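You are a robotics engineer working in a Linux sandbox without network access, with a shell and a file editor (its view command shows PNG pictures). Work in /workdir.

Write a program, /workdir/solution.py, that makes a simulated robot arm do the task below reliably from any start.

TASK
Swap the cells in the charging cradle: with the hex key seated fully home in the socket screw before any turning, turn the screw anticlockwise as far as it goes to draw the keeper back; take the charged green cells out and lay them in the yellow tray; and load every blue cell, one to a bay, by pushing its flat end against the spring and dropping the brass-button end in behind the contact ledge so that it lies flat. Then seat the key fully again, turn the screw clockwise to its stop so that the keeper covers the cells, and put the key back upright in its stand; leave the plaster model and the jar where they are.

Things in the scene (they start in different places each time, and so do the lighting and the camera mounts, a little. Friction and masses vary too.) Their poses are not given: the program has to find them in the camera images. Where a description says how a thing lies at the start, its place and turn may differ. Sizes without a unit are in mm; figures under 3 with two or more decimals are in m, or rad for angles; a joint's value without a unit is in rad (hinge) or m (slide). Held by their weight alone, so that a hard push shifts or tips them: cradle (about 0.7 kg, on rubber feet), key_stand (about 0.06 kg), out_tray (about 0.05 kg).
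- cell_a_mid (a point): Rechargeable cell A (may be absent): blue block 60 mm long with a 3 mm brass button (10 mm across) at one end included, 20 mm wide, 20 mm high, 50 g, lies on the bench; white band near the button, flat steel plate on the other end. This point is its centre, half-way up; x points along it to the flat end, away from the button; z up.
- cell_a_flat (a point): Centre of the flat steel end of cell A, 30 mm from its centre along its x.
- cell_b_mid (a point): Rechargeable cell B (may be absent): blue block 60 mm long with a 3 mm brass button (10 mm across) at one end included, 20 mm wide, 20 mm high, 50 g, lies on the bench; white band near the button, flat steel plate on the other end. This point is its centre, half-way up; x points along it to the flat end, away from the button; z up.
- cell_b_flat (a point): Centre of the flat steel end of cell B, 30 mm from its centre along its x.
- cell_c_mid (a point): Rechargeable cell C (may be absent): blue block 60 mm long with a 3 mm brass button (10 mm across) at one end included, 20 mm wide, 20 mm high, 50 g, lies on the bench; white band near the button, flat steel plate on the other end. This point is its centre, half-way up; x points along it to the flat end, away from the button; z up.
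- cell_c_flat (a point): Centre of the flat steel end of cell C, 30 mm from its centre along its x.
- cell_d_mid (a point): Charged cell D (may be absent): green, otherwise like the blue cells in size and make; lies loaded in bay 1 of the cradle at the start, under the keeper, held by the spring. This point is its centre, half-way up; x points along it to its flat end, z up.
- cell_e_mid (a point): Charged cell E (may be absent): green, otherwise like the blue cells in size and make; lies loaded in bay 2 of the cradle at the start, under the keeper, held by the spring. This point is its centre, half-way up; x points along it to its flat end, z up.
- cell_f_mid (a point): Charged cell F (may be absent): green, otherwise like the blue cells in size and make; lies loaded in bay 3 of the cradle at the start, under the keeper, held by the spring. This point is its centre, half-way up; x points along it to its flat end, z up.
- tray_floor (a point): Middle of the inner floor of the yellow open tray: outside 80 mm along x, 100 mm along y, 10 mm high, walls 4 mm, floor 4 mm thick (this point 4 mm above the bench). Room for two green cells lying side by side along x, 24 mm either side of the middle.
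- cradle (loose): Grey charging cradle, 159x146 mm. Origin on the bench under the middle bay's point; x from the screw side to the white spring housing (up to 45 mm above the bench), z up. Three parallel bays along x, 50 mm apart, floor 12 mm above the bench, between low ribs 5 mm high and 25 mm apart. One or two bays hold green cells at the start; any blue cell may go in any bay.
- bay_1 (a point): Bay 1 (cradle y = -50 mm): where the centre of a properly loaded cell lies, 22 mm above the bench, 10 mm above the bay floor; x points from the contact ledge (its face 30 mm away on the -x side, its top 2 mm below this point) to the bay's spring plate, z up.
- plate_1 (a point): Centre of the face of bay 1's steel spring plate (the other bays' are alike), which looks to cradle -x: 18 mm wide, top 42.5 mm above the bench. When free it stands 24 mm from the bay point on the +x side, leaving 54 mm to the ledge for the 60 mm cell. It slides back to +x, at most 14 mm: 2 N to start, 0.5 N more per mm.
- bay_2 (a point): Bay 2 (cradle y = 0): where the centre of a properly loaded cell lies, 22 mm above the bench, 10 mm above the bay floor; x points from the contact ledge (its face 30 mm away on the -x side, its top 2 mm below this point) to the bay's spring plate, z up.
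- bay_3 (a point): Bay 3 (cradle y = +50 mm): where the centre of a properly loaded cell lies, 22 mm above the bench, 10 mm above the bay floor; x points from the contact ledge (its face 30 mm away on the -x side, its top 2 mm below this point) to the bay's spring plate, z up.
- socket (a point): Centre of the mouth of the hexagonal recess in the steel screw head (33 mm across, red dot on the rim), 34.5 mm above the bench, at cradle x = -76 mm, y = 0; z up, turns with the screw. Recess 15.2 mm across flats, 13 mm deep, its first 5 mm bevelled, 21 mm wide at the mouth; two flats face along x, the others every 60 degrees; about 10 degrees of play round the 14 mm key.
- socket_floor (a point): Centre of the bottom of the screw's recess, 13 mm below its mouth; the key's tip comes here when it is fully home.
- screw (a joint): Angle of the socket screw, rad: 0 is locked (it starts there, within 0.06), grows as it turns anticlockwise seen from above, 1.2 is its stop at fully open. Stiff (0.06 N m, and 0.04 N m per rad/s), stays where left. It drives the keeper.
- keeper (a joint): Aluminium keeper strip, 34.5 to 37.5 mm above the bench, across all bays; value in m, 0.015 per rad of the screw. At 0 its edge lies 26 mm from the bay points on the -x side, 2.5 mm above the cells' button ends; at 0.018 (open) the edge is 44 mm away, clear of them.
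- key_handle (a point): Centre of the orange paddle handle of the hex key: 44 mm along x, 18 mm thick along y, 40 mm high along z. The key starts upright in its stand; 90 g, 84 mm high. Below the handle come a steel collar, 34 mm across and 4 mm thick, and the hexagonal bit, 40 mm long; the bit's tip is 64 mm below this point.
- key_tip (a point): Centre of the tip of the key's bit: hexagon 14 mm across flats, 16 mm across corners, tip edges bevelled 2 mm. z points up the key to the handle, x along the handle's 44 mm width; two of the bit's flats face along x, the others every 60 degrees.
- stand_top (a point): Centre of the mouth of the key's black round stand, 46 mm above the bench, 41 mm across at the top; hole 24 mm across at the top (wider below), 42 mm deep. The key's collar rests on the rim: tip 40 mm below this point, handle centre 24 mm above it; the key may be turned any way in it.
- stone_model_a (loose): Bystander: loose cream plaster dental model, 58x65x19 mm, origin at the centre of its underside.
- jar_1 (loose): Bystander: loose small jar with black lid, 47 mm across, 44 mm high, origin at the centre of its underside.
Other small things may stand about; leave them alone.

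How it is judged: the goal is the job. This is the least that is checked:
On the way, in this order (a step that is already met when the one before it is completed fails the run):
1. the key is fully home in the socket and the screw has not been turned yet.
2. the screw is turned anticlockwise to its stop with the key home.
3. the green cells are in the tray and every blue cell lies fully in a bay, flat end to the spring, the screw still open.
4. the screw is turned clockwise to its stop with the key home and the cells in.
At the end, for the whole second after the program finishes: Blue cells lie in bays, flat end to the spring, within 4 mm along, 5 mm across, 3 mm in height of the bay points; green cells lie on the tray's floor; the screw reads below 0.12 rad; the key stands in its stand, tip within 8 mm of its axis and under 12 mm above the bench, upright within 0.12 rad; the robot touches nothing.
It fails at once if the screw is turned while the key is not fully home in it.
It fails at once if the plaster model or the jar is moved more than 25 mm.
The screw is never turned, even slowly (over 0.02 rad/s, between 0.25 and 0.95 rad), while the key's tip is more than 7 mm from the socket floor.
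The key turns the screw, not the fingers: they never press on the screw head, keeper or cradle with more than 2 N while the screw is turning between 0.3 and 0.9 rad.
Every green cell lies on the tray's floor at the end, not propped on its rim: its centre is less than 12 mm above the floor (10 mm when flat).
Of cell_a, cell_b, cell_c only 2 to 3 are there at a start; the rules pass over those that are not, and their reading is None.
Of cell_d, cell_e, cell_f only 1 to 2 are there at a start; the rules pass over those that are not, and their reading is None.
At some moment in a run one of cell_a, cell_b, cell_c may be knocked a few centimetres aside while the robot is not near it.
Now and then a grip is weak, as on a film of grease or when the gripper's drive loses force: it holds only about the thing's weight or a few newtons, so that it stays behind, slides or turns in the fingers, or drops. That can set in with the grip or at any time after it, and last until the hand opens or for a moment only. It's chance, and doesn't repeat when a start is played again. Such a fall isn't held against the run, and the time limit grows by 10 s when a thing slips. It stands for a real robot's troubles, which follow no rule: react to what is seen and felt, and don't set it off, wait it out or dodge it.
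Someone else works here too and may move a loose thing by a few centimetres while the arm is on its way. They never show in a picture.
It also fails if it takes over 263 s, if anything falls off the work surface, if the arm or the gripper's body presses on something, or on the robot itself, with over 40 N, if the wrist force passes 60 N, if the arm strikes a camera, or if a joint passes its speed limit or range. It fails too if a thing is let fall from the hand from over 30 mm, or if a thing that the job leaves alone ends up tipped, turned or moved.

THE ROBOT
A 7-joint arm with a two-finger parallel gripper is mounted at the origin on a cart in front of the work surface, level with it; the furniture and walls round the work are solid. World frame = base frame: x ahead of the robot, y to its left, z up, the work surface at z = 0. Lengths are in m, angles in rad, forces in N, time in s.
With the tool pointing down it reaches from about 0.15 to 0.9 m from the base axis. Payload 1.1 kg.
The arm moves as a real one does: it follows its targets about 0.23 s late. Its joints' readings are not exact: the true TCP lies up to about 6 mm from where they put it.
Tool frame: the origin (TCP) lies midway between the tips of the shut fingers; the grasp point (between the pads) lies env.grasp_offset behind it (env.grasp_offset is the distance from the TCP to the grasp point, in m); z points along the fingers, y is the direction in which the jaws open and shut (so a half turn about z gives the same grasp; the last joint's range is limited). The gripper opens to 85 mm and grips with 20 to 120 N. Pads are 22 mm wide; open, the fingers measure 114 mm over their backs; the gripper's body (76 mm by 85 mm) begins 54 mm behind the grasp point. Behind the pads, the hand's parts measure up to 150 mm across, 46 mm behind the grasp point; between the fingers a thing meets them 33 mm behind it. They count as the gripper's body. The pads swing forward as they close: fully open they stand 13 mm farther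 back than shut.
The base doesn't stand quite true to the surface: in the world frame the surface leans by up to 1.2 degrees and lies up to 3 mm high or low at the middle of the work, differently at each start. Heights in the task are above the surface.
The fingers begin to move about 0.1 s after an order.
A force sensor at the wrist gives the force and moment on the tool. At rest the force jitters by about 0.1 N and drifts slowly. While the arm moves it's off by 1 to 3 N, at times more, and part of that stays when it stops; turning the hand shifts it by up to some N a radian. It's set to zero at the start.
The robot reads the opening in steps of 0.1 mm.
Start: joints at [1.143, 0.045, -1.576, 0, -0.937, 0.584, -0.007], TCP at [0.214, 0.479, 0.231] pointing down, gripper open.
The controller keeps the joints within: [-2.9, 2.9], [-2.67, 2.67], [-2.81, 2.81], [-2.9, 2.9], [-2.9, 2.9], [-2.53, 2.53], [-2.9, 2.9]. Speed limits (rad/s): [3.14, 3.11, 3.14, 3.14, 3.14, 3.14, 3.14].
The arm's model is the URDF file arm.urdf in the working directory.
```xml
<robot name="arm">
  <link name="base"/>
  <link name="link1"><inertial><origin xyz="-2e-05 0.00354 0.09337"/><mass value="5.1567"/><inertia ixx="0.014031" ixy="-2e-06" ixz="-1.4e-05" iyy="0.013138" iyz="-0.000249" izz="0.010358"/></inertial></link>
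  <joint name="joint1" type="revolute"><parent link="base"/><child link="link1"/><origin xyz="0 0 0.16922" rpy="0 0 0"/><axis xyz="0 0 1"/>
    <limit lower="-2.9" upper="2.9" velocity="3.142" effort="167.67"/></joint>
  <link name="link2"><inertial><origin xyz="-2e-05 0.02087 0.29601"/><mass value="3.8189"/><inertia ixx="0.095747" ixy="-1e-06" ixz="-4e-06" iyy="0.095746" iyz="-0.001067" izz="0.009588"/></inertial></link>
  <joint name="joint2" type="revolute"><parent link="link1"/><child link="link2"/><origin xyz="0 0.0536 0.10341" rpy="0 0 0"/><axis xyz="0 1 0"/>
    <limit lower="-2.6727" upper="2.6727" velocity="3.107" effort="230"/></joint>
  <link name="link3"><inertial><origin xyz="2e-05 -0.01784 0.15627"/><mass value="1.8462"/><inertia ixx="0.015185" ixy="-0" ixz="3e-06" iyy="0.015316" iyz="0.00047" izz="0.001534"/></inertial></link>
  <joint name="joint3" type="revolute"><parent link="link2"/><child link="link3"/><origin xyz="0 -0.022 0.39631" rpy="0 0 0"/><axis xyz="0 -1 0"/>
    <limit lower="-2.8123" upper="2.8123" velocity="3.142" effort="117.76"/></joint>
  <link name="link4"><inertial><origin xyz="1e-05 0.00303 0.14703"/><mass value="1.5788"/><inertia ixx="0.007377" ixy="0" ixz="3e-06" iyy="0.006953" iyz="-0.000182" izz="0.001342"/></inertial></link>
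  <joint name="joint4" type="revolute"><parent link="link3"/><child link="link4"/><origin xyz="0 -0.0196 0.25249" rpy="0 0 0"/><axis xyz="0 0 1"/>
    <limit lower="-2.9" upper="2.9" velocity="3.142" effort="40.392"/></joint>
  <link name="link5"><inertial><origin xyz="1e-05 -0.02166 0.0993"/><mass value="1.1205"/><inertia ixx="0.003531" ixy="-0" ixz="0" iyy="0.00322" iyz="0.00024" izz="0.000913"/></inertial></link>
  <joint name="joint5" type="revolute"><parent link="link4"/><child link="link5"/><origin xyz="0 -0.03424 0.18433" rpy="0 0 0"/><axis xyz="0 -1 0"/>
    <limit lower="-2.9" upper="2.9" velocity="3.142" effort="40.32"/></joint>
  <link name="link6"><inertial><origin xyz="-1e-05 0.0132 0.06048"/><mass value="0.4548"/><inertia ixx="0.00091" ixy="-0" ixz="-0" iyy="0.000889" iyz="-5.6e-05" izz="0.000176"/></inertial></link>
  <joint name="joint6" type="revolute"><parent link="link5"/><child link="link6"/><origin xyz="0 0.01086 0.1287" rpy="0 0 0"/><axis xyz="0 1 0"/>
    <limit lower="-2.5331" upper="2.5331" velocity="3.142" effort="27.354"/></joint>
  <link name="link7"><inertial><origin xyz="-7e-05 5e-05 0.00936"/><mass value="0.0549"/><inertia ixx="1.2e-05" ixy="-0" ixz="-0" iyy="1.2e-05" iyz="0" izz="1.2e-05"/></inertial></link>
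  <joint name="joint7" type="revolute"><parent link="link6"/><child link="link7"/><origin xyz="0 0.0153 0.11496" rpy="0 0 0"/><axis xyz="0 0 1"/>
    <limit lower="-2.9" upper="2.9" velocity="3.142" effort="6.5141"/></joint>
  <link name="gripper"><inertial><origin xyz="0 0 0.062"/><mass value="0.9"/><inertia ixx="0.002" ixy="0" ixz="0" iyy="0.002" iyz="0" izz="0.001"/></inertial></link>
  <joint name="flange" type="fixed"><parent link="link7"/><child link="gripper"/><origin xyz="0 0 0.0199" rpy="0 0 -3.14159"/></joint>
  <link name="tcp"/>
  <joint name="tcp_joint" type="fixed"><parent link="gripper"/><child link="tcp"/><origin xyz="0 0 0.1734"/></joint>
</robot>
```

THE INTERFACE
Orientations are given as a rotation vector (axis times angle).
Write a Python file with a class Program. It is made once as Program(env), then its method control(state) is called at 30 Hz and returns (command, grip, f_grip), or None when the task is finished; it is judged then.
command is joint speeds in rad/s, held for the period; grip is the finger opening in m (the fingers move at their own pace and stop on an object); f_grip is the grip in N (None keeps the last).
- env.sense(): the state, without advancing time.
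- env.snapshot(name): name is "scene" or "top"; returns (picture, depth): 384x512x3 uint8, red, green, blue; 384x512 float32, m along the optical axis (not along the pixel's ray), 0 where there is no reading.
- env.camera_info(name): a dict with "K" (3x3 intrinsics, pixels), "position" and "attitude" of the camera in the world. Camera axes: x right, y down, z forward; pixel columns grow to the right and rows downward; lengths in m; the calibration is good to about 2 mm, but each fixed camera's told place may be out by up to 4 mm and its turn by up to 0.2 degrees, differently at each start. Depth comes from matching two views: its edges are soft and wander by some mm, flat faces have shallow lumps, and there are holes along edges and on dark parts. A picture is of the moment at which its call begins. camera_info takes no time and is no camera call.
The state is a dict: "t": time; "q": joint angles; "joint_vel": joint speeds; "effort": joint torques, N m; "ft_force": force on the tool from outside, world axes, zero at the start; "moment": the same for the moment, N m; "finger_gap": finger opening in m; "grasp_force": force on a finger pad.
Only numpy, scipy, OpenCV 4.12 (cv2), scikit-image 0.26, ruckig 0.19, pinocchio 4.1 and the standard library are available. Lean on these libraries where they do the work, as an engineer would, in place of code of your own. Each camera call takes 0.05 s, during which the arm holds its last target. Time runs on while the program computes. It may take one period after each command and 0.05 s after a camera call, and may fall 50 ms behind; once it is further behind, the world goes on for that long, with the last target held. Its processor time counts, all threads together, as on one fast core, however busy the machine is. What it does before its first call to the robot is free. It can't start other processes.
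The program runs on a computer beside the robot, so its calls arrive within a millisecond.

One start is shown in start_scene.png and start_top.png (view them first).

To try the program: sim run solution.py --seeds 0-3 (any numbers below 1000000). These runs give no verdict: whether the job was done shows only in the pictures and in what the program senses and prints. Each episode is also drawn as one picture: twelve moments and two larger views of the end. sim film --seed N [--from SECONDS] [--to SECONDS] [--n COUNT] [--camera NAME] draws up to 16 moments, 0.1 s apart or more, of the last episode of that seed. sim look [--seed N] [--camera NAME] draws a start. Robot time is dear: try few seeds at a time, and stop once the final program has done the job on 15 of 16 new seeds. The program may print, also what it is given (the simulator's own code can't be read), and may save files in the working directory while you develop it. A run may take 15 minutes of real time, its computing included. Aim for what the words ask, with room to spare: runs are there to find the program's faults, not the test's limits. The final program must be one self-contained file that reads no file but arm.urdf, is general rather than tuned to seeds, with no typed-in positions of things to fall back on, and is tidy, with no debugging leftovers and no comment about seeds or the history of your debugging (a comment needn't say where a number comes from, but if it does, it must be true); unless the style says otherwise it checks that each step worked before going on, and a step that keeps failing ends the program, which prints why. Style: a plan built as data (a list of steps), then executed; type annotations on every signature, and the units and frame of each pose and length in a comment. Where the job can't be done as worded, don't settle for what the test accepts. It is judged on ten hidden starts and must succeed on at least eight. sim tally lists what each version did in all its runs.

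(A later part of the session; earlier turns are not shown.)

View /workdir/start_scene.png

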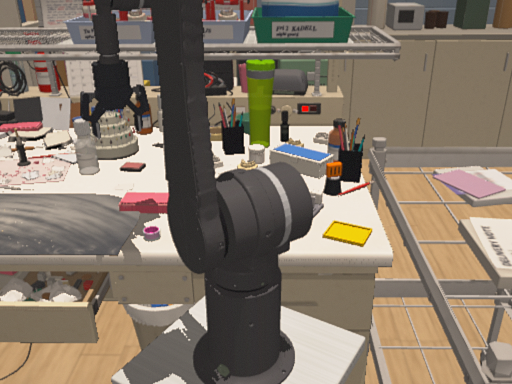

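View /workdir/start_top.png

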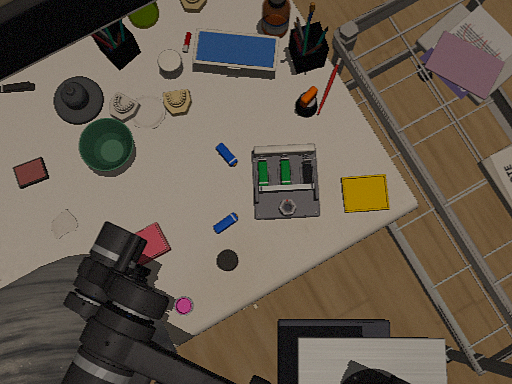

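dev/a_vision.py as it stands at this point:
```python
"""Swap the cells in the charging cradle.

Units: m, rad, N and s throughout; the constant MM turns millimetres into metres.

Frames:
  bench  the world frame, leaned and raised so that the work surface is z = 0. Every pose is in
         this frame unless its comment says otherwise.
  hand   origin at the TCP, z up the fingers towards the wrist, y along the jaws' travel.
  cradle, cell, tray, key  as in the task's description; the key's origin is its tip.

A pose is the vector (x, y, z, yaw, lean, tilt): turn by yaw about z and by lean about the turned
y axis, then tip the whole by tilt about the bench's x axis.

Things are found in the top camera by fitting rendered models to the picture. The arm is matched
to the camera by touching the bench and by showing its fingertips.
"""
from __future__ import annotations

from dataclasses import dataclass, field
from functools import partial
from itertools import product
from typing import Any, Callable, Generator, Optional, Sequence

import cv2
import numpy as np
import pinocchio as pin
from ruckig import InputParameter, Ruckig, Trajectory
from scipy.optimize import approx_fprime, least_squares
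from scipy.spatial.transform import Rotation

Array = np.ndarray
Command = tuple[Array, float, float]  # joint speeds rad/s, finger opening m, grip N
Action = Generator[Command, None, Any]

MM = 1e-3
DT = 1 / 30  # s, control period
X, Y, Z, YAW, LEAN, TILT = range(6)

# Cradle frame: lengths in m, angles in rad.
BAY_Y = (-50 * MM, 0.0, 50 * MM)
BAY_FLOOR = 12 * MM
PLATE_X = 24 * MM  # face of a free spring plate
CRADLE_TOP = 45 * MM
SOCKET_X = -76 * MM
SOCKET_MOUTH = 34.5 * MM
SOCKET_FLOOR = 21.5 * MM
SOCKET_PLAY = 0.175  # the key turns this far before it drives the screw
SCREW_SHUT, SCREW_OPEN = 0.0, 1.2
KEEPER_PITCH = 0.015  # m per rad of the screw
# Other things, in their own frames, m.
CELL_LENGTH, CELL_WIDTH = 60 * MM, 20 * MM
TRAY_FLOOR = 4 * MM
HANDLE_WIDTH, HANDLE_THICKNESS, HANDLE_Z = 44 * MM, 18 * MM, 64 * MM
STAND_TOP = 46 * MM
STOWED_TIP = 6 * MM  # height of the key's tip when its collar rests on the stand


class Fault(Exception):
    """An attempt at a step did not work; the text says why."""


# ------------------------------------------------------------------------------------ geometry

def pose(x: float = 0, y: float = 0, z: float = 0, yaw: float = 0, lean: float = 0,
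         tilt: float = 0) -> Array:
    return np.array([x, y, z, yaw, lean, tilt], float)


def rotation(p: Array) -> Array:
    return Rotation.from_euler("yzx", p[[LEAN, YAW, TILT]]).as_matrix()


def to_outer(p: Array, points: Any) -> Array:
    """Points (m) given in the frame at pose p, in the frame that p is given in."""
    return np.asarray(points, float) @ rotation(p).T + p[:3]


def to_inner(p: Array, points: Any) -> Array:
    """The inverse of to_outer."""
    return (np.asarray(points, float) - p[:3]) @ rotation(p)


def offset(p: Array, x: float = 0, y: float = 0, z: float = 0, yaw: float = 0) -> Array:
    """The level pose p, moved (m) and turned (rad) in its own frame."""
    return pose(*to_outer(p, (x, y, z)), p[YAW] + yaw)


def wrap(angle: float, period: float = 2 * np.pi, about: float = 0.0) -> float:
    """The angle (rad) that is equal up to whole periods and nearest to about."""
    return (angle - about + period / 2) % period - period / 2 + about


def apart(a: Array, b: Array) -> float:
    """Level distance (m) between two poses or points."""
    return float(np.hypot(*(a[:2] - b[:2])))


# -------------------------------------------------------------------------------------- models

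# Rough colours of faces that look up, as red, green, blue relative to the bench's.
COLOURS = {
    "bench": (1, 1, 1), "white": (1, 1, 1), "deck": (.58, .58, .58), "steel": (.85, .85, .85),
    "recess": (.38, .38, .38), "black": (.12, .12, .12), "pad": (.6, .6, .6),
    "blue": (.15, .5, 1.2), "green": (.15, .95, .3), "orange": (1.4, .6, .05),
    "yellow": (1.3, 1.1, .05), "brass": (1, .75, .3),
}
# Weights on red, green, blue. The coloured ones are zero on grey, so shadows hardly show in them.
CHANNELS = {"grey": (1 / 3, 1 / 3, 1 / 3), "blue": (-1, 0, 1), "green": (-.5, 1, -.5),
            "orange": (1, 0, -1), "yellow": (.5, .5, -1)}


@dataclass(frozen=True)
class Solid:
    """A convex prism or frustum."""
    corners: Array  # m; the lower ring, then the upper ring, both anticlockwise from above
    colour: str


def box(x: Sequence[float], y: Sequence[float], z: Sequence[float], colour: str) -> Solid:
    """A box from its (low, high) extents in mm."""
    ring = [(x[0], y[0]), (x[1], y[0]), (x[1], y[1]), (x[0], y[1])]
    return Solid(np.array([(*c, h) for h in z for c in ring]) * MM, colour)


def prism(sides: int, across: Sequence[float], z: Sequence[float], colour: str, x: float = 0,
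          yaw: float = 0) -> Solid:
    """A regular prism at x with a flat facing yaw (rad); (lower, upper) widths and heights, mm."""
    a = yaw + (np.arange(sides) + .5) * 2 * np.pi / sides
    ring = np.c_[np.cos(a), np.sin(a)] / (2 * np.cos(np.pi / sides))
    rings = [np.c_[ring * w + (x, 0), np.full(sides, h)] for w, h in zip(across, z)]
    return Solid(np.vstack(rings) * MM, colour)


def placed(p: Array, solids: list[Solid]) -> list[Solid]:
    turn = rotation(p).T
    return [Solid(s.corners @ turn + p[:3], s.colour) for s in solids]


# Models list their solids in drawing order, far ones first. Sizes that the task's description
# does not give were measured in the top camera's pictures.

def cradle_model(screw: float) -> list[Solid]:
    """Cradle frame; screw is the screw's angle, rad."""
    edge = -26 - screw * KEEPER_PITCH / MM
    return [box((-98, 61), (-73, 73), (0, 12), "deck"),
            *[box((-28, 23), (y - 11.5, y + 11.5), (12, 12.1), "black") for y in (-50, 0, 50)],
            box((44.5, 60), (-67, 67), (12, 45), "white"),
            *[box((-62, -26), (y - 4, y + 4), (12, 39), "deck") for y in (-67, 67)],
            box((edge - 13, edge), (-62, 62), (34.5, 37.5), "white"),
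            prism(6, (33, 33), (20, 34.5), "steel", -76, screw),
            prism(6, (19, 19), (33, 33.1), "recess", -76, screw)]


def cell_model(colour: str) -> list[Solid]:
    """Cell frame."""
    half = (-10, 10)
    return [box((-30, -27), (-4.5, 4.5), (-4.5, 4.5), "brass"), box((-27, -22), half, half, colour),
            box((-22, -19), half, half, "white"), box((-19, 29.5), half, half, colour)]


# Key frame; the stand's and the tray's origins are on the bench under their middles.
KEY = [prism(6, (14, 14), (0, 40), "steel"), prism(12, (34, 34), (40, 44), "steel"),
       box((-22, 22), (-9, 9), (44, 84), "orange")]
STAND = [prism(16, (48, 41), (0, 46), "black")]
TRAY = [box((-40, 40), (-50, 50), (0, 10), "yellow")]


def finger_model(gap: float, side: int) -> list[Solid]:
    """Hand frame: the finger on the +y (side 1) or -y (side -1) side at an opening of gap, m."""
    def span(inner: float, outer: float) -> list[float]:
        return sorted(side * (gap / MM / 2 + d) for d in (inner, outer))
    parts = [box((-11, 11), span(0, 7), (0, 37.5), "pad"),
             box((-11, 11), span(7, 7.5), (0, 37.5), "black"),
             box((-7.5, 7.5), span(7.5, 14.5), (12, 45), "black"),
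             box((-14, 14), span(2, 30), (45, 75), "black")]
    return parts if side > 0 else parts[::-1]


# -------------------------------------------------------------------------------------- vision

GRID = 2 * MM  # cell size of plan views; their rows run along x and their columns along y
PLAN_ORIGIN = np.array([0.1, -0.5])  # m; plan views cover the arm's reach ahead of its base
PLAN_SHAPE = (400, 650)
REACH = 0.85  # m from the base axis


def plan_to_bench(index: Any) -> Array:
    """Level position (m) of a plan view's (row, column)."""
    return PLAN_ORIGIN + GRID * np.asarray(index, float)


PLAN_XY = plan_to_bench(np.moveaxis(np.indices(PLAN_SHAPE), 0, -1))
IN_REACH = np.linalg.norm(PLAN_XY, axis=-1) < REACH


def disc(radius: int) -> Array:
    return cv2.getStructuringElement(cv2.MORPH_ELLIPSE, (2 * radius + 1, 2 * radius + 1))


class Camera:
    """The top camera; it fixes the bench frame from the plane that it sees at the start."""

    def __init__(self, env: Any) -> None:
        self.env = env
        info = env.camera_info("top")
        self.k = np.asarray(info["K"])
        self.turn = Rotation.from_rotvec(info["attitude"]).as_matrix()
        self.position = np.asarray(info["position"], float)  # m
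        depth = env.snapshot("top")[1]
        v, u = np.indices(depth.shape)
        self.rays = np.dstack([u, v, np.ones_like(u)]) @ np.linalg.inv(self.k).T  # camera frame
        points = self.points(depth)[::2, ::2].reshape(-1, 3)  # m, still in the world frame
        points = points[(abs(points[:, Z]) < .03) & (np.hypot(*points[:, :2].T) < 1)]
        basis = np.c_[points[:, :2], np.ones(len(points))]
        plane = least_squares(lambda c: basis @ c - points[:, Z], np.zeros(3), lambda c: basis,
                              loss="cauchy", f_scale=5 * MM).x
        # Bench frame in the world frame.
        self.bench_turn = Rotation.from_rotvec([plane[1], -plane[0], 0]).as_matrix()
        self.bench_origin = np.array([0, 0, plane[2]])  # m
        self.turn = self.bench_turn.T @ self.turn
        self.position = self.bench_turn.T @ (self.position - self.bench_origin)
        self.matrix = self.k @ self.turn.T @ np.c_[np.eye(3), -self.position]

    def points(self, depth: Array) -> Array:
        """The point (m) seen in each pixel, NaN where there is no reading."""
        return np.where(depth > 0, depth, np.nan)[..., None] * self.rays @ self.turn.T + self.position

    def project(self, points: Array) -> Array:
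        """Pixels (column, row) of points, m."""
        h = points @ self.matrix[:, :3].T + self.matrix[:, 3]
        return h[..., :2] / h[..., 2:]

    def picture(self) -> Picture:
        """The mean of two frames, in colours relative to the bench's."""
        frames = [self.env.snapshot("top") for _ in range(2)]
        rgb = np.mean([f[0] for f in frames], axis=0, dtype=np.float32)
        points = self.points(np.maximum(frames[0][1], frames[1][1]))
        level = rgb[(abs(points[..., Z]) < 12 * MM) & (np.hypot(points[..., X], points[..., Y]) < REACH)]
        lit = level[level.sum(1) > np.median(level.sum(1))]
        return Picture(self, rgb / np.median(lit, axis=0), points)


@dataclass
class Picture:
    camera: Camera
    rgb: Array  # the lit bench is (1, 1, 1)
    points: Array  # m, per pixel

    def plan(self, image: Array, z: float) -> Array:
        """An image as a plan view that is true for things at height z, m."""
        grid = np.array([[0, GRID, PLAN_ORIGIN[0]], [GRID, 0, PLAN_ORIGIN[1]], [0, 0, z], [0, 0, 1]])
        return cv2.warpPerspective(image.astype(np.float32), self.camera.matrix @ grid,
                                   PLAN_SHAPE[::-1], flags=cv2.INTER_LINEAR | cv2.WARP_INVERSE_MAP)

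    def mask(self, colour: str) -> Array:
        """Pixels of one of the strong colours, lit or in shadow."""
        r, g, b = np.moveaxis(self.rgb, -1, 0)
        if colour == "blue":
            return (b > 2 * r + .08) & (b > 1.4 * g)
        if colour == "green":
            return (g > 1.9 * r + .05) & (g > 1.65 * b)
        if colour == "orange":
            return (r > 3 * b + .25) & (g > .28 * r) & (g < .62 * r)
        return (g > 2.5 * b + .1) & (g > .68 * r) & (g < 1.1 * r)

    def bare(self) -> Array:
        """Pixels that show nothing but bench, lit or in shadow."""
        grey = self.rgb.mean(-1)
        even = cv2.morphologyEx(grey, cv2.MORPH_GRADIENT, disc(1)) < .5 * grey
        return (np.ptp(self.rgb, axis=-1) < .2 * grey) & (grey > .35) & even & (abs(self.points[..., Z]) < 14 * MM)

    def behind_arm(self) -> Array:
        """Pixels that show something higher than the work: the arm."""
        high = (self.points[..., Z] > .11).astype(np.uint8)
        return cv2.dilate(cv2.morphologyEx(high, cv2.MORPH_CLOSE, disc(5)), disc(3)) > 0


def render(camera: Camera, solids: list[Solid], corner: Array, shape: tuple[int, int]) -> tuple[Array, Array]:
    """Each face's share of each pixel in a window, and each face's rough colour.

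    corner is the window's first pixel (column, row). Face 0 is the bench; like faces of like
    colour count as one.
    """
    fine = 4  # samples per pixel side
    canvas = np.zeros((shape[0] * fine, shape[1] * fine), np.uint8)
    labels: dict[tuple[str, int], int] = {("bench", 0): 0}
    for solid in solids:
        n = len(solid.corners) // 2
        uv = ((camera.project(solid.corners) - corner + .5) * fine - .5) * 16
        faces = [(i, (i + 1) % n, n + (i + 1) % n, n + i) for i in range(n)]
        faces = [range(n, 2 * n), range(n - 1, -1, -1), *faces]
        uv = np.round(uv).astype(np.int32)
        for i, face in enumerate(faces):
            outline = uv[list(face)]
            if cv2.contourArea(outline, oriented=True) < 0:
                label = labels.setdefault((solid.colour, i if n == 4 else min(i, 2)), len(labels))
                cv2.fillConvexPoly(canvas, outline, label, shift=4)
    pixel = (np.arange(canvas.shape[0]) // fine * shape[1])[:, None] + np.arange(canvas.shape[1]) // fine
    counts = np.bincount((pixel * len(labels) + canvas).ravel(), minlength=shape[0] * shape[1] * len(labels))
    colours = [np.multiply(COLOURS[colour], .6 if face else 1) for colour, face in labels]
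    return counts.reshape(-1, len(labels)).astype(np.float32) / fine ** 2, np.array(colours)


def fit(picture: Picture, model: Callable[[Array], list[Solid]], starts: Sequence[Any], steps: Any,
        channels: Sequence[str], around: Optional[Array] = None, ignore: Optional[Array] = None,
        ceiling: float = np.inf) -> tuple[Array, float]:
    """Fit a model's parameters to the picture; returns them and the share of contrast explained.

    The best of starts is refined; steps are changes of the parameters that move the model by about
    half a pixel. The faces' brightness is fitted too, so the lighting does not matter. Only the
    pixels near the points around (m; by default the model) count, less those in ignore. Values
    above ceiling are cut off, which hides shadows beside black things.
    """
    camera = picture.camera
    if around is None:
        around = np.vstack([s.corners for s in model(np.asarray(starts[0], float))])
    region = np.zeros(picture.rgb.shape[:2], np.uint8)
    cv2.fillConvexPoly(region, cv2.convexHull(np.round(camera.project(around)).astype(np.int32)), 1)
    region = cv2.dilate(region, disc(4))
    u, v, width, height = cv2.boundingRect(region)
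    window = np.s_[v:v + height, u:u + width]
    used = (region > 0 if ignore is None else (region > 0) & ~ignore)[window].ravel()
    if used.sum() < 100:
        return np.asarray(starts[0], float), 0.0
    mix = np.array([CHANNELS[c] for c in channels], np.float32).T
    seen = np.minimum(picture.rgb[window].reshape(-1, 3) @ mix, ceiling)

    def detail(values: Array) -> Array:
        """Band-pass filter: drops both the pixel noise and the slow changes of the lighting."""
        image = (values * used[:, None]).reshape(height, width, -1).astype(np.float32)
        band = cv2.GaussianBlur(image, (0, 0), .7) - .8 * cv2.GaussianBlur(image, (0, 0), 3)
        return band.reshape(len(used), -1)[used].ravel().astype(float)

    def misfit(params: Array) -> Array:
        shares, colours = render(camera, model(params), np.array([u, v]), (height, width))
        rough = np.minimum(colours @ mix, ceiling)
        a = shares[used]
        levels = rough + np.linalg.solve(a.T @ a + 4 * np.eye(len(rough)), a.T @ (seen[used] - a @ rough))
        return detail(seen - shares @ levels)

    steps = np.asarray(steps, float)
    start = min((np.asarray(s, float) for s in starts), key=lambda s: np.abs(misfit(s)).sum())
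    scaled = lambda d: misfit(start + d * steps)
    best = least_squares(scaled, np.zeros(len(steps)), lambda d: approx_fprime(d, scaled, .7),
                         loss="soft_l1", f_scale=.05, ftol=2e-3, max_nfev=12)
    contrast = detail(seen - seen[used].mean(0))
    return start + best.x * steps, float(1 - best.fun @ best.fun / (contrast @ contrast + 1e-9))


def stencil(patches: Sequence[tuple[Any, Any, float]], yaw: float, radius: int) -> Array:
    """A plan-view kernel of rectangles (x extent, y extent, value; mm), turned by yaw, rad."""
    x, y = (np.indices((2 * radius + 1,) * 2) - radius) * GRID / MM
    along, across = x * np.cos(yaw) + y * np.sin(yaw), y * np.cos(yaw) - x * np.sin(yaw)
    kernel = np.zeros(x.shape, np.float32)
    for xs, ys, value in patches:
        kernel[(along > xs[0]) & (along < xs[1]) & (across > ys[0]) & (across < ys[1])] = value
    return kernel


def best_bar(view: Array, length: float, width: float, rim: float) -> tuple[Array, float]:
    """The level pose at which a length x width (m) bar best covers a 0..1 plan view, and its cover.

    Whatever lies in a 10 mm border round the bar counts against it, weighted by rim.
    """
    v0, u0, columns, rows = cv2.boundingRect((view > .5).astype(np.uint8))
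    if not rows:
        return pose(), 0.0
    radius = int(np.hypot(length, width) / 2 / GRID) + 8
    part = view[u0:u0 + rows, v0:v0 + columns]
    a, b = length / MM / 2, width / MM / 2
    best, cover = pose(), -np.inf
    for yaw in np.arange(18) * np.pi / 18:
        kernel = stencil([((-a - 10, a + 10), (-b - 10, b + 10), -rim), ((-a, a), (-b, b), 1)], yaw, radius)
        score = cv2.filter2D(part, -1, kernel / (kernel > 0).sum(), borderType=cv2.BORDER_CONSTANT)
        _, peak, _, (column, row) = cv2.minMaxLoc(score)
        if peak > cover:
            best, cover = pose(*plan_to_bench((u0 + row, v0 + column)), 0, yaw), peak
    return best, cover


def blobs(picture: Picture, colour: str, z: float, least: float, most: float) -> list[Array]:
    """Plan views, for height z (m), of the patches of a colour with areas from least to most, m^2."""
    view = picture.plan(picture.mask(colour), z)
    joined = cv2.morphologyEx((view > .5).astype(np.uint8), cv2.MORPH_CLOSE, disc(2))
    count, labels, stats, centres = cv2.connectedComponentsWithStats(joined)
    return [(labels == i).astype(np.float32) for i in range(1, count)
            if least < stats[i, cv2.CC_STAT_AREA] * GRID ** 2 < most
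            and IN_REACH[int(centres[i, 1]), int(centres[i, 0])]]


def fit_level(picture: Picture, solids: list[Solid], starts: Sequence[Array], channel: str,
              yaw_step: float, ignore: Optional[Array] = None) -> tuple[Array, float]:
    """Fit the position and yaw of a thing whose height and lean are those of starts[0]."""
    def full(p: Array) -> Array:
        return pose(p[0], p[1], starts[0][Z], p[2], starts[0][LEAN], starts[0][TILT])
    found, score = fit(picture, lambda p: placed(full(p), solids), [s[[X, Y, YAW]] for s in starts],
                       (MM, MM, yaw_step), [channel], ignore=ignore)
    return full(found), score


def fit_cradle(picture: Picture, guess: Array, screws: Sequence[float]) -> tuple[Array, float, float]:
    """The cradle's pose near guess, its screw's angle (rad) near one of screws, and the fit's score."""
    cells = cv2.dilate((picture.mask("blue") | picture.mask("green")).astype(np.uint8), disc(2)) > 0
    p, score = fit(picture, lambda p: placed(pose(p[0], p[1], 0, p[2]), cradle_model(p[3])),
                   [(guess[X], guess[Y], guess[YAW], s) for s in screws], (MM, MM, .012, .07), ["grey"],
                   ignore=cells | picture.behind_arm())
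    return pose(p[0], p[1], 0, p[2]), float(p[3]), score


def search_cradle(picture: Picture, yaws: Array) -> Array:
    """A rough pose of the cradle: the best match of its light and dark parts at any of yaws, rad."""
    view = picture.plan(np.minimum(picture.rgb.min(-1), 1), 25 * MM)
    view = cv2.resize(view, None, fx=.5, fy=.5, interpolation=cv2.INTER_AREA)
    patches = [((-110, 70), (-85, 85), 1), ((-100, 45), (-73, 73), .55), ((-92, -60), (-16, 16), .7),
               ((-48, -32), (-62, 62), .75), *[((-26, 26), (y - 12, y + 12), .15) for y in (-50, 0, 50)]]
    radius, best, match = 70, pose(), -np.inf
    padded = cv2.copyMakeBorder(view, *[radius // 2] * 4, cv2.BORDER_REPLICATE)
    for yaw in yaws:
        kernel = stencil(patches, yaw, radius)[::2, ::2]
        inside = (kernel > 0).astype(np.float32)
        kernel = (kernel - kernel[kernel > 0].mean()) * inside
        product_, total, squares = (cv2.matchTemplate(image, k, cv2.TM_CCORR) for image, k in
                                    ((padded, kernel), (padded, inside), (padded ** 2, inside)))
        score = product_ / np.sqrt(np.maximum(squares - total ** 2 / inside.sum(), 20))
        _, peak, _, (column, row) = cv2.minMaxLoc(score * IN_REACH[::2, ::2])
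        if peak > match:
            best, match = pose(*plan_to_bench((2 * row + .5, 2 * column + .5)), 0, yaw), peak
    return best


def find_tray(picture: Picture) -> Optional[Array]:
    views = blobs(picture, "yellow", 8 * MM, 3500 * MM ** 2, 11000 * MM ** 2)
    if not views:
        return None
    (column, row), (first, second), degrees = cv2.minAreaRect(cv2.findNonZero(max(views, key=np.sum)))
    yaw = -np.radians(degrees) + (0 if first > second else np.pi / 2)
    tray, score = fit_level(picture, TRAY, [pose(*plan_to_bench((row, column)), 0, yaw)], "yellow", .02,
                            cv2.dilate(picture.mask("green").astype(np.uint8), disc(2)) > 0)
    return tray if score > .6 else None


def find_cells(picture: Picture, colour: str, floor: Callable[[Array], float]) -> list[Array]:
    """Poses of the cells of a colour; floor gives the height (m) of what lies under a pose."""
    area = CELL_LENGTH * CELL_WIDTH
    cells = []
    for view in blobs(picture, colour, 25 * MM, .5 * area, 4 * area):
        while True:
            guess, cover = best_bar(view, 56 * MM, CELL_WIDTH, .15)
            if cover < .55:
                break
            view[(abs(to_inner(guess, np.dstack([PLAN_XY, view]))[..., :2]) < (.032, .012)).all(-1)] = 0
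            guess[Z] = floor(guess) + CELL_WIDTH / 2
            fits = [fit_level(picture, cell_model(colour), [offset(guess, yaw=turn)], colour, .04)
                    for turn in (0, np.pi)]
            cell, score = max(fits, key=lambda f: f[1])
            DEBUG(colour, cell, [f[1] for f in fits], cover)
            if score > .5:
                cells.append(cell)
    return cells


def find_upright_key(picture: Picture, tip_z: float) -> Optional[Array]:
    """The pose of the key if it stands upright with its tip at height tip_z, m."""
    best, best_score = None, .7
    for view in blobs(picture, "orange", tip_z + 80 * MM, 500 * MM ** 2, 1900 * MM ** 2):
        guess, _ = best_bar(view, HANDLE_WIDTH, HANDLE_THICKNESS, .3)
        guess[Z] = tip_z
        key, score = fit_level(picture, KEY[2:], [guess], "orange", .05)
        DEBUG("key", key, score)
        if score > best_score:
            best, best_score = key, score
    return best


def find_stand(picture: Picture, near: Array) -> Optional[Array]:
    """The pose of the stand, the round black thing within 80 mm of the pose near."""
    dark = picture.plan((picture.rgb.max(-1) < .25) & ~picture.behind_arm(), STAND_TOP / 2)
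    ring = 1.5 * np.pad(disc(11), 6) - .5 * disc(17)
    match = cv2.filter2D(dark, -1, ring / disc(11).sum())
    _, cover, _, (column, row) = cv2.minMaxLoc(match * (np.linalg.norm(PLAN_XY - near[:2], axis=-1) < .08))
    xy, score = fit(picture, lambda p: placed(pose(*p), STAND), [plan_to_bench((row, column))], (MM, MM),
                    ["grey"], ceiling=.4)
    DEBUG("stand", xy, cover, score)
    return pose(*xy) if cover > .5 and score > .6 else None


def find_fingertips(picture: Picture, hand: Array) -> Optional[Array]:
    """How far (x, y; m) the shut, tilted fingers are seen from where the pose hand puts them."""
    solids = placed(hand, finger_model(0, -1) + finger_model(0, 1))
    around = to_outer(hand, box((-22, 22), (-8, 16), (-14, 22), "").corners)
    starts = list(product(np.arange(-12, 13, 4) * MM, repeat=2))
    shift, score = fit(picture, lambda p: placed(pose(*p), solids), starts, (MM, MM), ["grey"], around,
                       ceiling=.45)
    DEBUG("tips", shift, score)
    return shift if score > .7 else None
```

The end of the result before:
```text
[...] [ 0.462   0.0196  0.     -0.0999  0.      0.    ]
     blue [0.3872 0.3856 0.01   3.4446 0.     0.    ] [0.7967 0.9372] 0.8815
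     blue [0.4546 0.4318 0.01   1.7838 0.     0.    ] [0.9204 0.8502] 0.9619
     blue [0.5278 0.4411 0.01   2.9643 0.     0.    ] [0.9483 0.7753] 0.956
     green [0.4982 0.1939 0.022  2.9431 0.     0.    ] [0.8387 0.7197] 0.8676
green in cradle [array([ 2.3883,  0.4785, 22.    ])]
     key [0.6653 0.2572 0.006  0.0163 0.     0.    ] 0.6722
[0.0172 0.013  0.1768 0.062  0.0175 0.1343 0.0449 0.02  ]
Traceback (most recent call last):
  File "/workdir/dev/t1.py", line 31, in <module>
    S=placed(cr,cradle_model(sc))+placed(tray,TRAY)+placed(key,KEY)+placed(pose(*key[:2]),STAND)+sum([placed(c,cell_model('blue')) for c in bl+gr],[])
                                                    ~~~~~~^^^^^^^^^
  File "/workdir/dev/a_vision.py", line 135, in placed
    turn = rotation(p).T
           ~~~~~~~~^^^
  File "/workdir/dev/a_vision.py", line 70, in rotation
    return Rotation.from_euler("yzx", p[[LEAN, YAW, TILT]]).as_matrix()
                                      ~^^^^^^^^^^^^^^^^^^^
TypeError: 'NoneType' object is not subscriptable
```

```bash
cd /workdir; sed -i 's/best, best_score = None, .7/best, best_score = None, .5/' dev/a_vision.py; OMP_NUM_THREADS=1 python dev/t1.py
```

View /workdir/pics/a.png

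View /workdir/pics/b.png

```text
[0.561 0.245 0.    0.    0.    0.   ] [0.5571 0.2461 0.     0.0332 0.     0.    ] 0.04041916753878986 0.7319295659851573
[0.5572 0.0551 0.     0.1383 0.     0.    ]
     blue [0.3635 0.3351 0.01   0.0639 0.     0.    ] [0.9031 0.8241] 0.9539
     blue [0.4409 0.4122 0.01   3.6529 0.     0.    ] [0.779  0.9343] 0.9056
     green [0.5563 0.2956 0.022  0.0336 0.     0.    ] [0.8461 0.8393] 0.9576
     green [0.5592 0.1967 0.022  0.0316 0.     0.    ] [0.8621 0.8548] 0.9778
green in cradle [array([ 0.8157, 49.4743, 22.    ]), array([  0.4546, -49.4767,  22.    ])]
     key [0.6706 0.1516 0.006  2.9448 0.     0.    ] 0.8408
[0.0176 0.0112 0.1778 0.0697 0.0192 0.0913 0.0907 0.0231]
[0.497  0.193  0.     6.1087 0.     0.    ] [0.4958 0.1939 0.     6.089  0.     0.    ] 0.008210730678994398 0.7955335291005048
[ 0.462   0.0196  0.     -0.0999  0.      0.    ]
     blue [0.3872 0.3856 0.01   3.4446 0.     0.    ] [0.7967 0.9372] 0.8815
     blue [0.4546 0.4318 0.01   1.7838 0.     0.    ] [0.9204 0.8502] 0.9619
     blue [0.5278 0.4411 0.01   2.9643 0.     0.    ] [0.9483 0.7753] 0.956
     green [0.4982 0.1939 0.022  2.9431 0.     0.    ] [0.8387 0.7197] 0.8676
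green in cradle [array([ 2.3883,  0.4785, 22.    ])]
     key [0.6653 0.2572 0.006  0.0163 0.     0.    ] 0.6722
[0.0142 0.011  0.1733 0.0626 0.0184 0.1287 0.0453 0.0199]
[0.505  0.317  0.     0.1745 0.     0.    ] [0.5011 0.3145 0.     0.1767 0.     0.    ] 0.02377353396331994 0.799072824253744
[ 0.4328  0.0494  0.     -0.01    0.      0.    ]
     blue [0.4503 0.4708 0.01   3.6852 0.     0.    ] [0.8293 0.8537] 0.9323
     blue [0.6024 0.362  0.01   4.863  0.     0.    ] [0.8348 0.9372] 0.9607
     green [0.511  0.2656 0.022  0.1802 0.     0.    ] [0.8744 0.8386] 0.9306
green in cradle [array([  1.1553, -49.9181,  22.    ])]
     key [0.6648 0.2505 0.006  2.9907 0.     0.    ] 0.8742
[0.0127 0.0115 0.1748 0.0801 0.014  0.0891 0.0434 0.0184]
[0.501  0.181  0.     6.1087 0.     0.    ] [0.4967 0.1824 0.     6.1175 0.     0.    ] 0.05978886312687193 0.6696431934921817
[0.4498 0.0104 0.     0.0425 0.     0.    ]
     blue [0.461  0.3656 0.01   4.1546 0.     0.    ] [0.8199 0.9518] 0.9661
     blue [0.5016 0.4435 0.01   0.1131 0.     0.    ] [0.8599 0.8548] 0.9239
     blue [0.5741 0.3636 0.01   4.1434 0.     0.    ] [0.7945 0.9628] 0.963
     green [0.4975 0.1832 0.022  6.1225 0.     0.    ] [0.8529 0.8978] 0.9358
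green in cradle [array([ 0.6588,  0.9308, 22.    ])]
     key [0.6233 0.1886 0.006  1.7822 0.     0.    ] 0.8717
[0.0126 0.01   0.168  0.0758 0.0155 0.1361 0.044  0.0218]
[0.485  0.197  0.     6.1087 0.     0.    ] [0.4823 0.1982 0.     6.1334 0.     0.    ] -0.024845631855714027 0.7911594050355233
[ 0.4327  0.0473  0.     -0.0478  0.      0.    ]
     blue [0.3903 0.3465 0.01   0.2951 0.     0.    ] [0.8526 0.8025] 0.9082
     blue [0.4895 0.4056 0.01   3.3955 0.     0.    ] [0.7089 0.9131] 0.841
     blue [0.5269 0.3456 0.01   1.6178 0.     0.    ] [0.8977 0.8171] 0.9382
     green [0.4924 0.2466 0.022  2.9944 0.     0.    ] [0.8243 0.7143] 0.9109
green in cradle [array([ 2.7584, 49.2961, 22.    ])]
     key [0.6143 0.2685 0.006  0.9161 0.     0.    ] 0.9063
[0.0118 0.0103 0.1674 0.0973 0.0187 0.1331 0.044  0.0212]
[0.481 0.189 0.    0.    0.    0.   ] [ 0.4822  0.1887  0.     -0.052   0.      0.    ] 0.40852230460961636 0.3994555848672582
[0.4356 0.0192 0.     0.0869 0.     0.    ]
     blue [0.3438 0.3656 0.01   5.2589 0.     0.    ] [0.8322 0.9116] 0.9057
     blue [0.5316 0.3094 0.01   3.5553 0.     0.    ] [0.7433 0.9222] 0.8324
     blue [0.6377 0.3042 0.01   4.1869 0.     0.    ] [0.7548 0.9357] 0.8767
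     green [ 0.4753  0.1893  0.022  -0.0481  0.      0.    ] [0.8325 0.8105] 0.9461
     green [ 0.478   0.2387  0.022  -0.0319  0.      0.    ] [0.8362 0.821 ] 0.9091
green in cradle [array([-6.9217,  0.2925, 22.    ]), array([-6.7534, 49.7678, 22.    ])]
[0.013  0.0105 0.1734 0.062  0.0182 0.1341 0.0826 0.0045]
Traceback (most recent call last):
  File "/workdir/dev/t1.py", line 31, in <module>
    S=placed(cr,cradle_model(sc))+placed(tray,TRAY)+placed(key,KEY)+placed(pose(*key[:2]),STAND)+sum([placed(c,cell_model('blue')) for c in bl+gr],[])
                                                    ~~~~~~^^^^^^^^^
  File "/workdir/dev/a_vision.py", line 135, in placed
    turn = rotation(p).T
           ~~~~~~~~^^^
  File "/workdir/dev/a_vision.py", line 70, in rotation
    return Rotation.from_euler("yzx", p[[LEAN, YAW, TILT]]).as_matrix()
                                      ~^^^^^^^^^^^^^^^^^^^
TypeError: 'NoneType' object is not subscriptable
```

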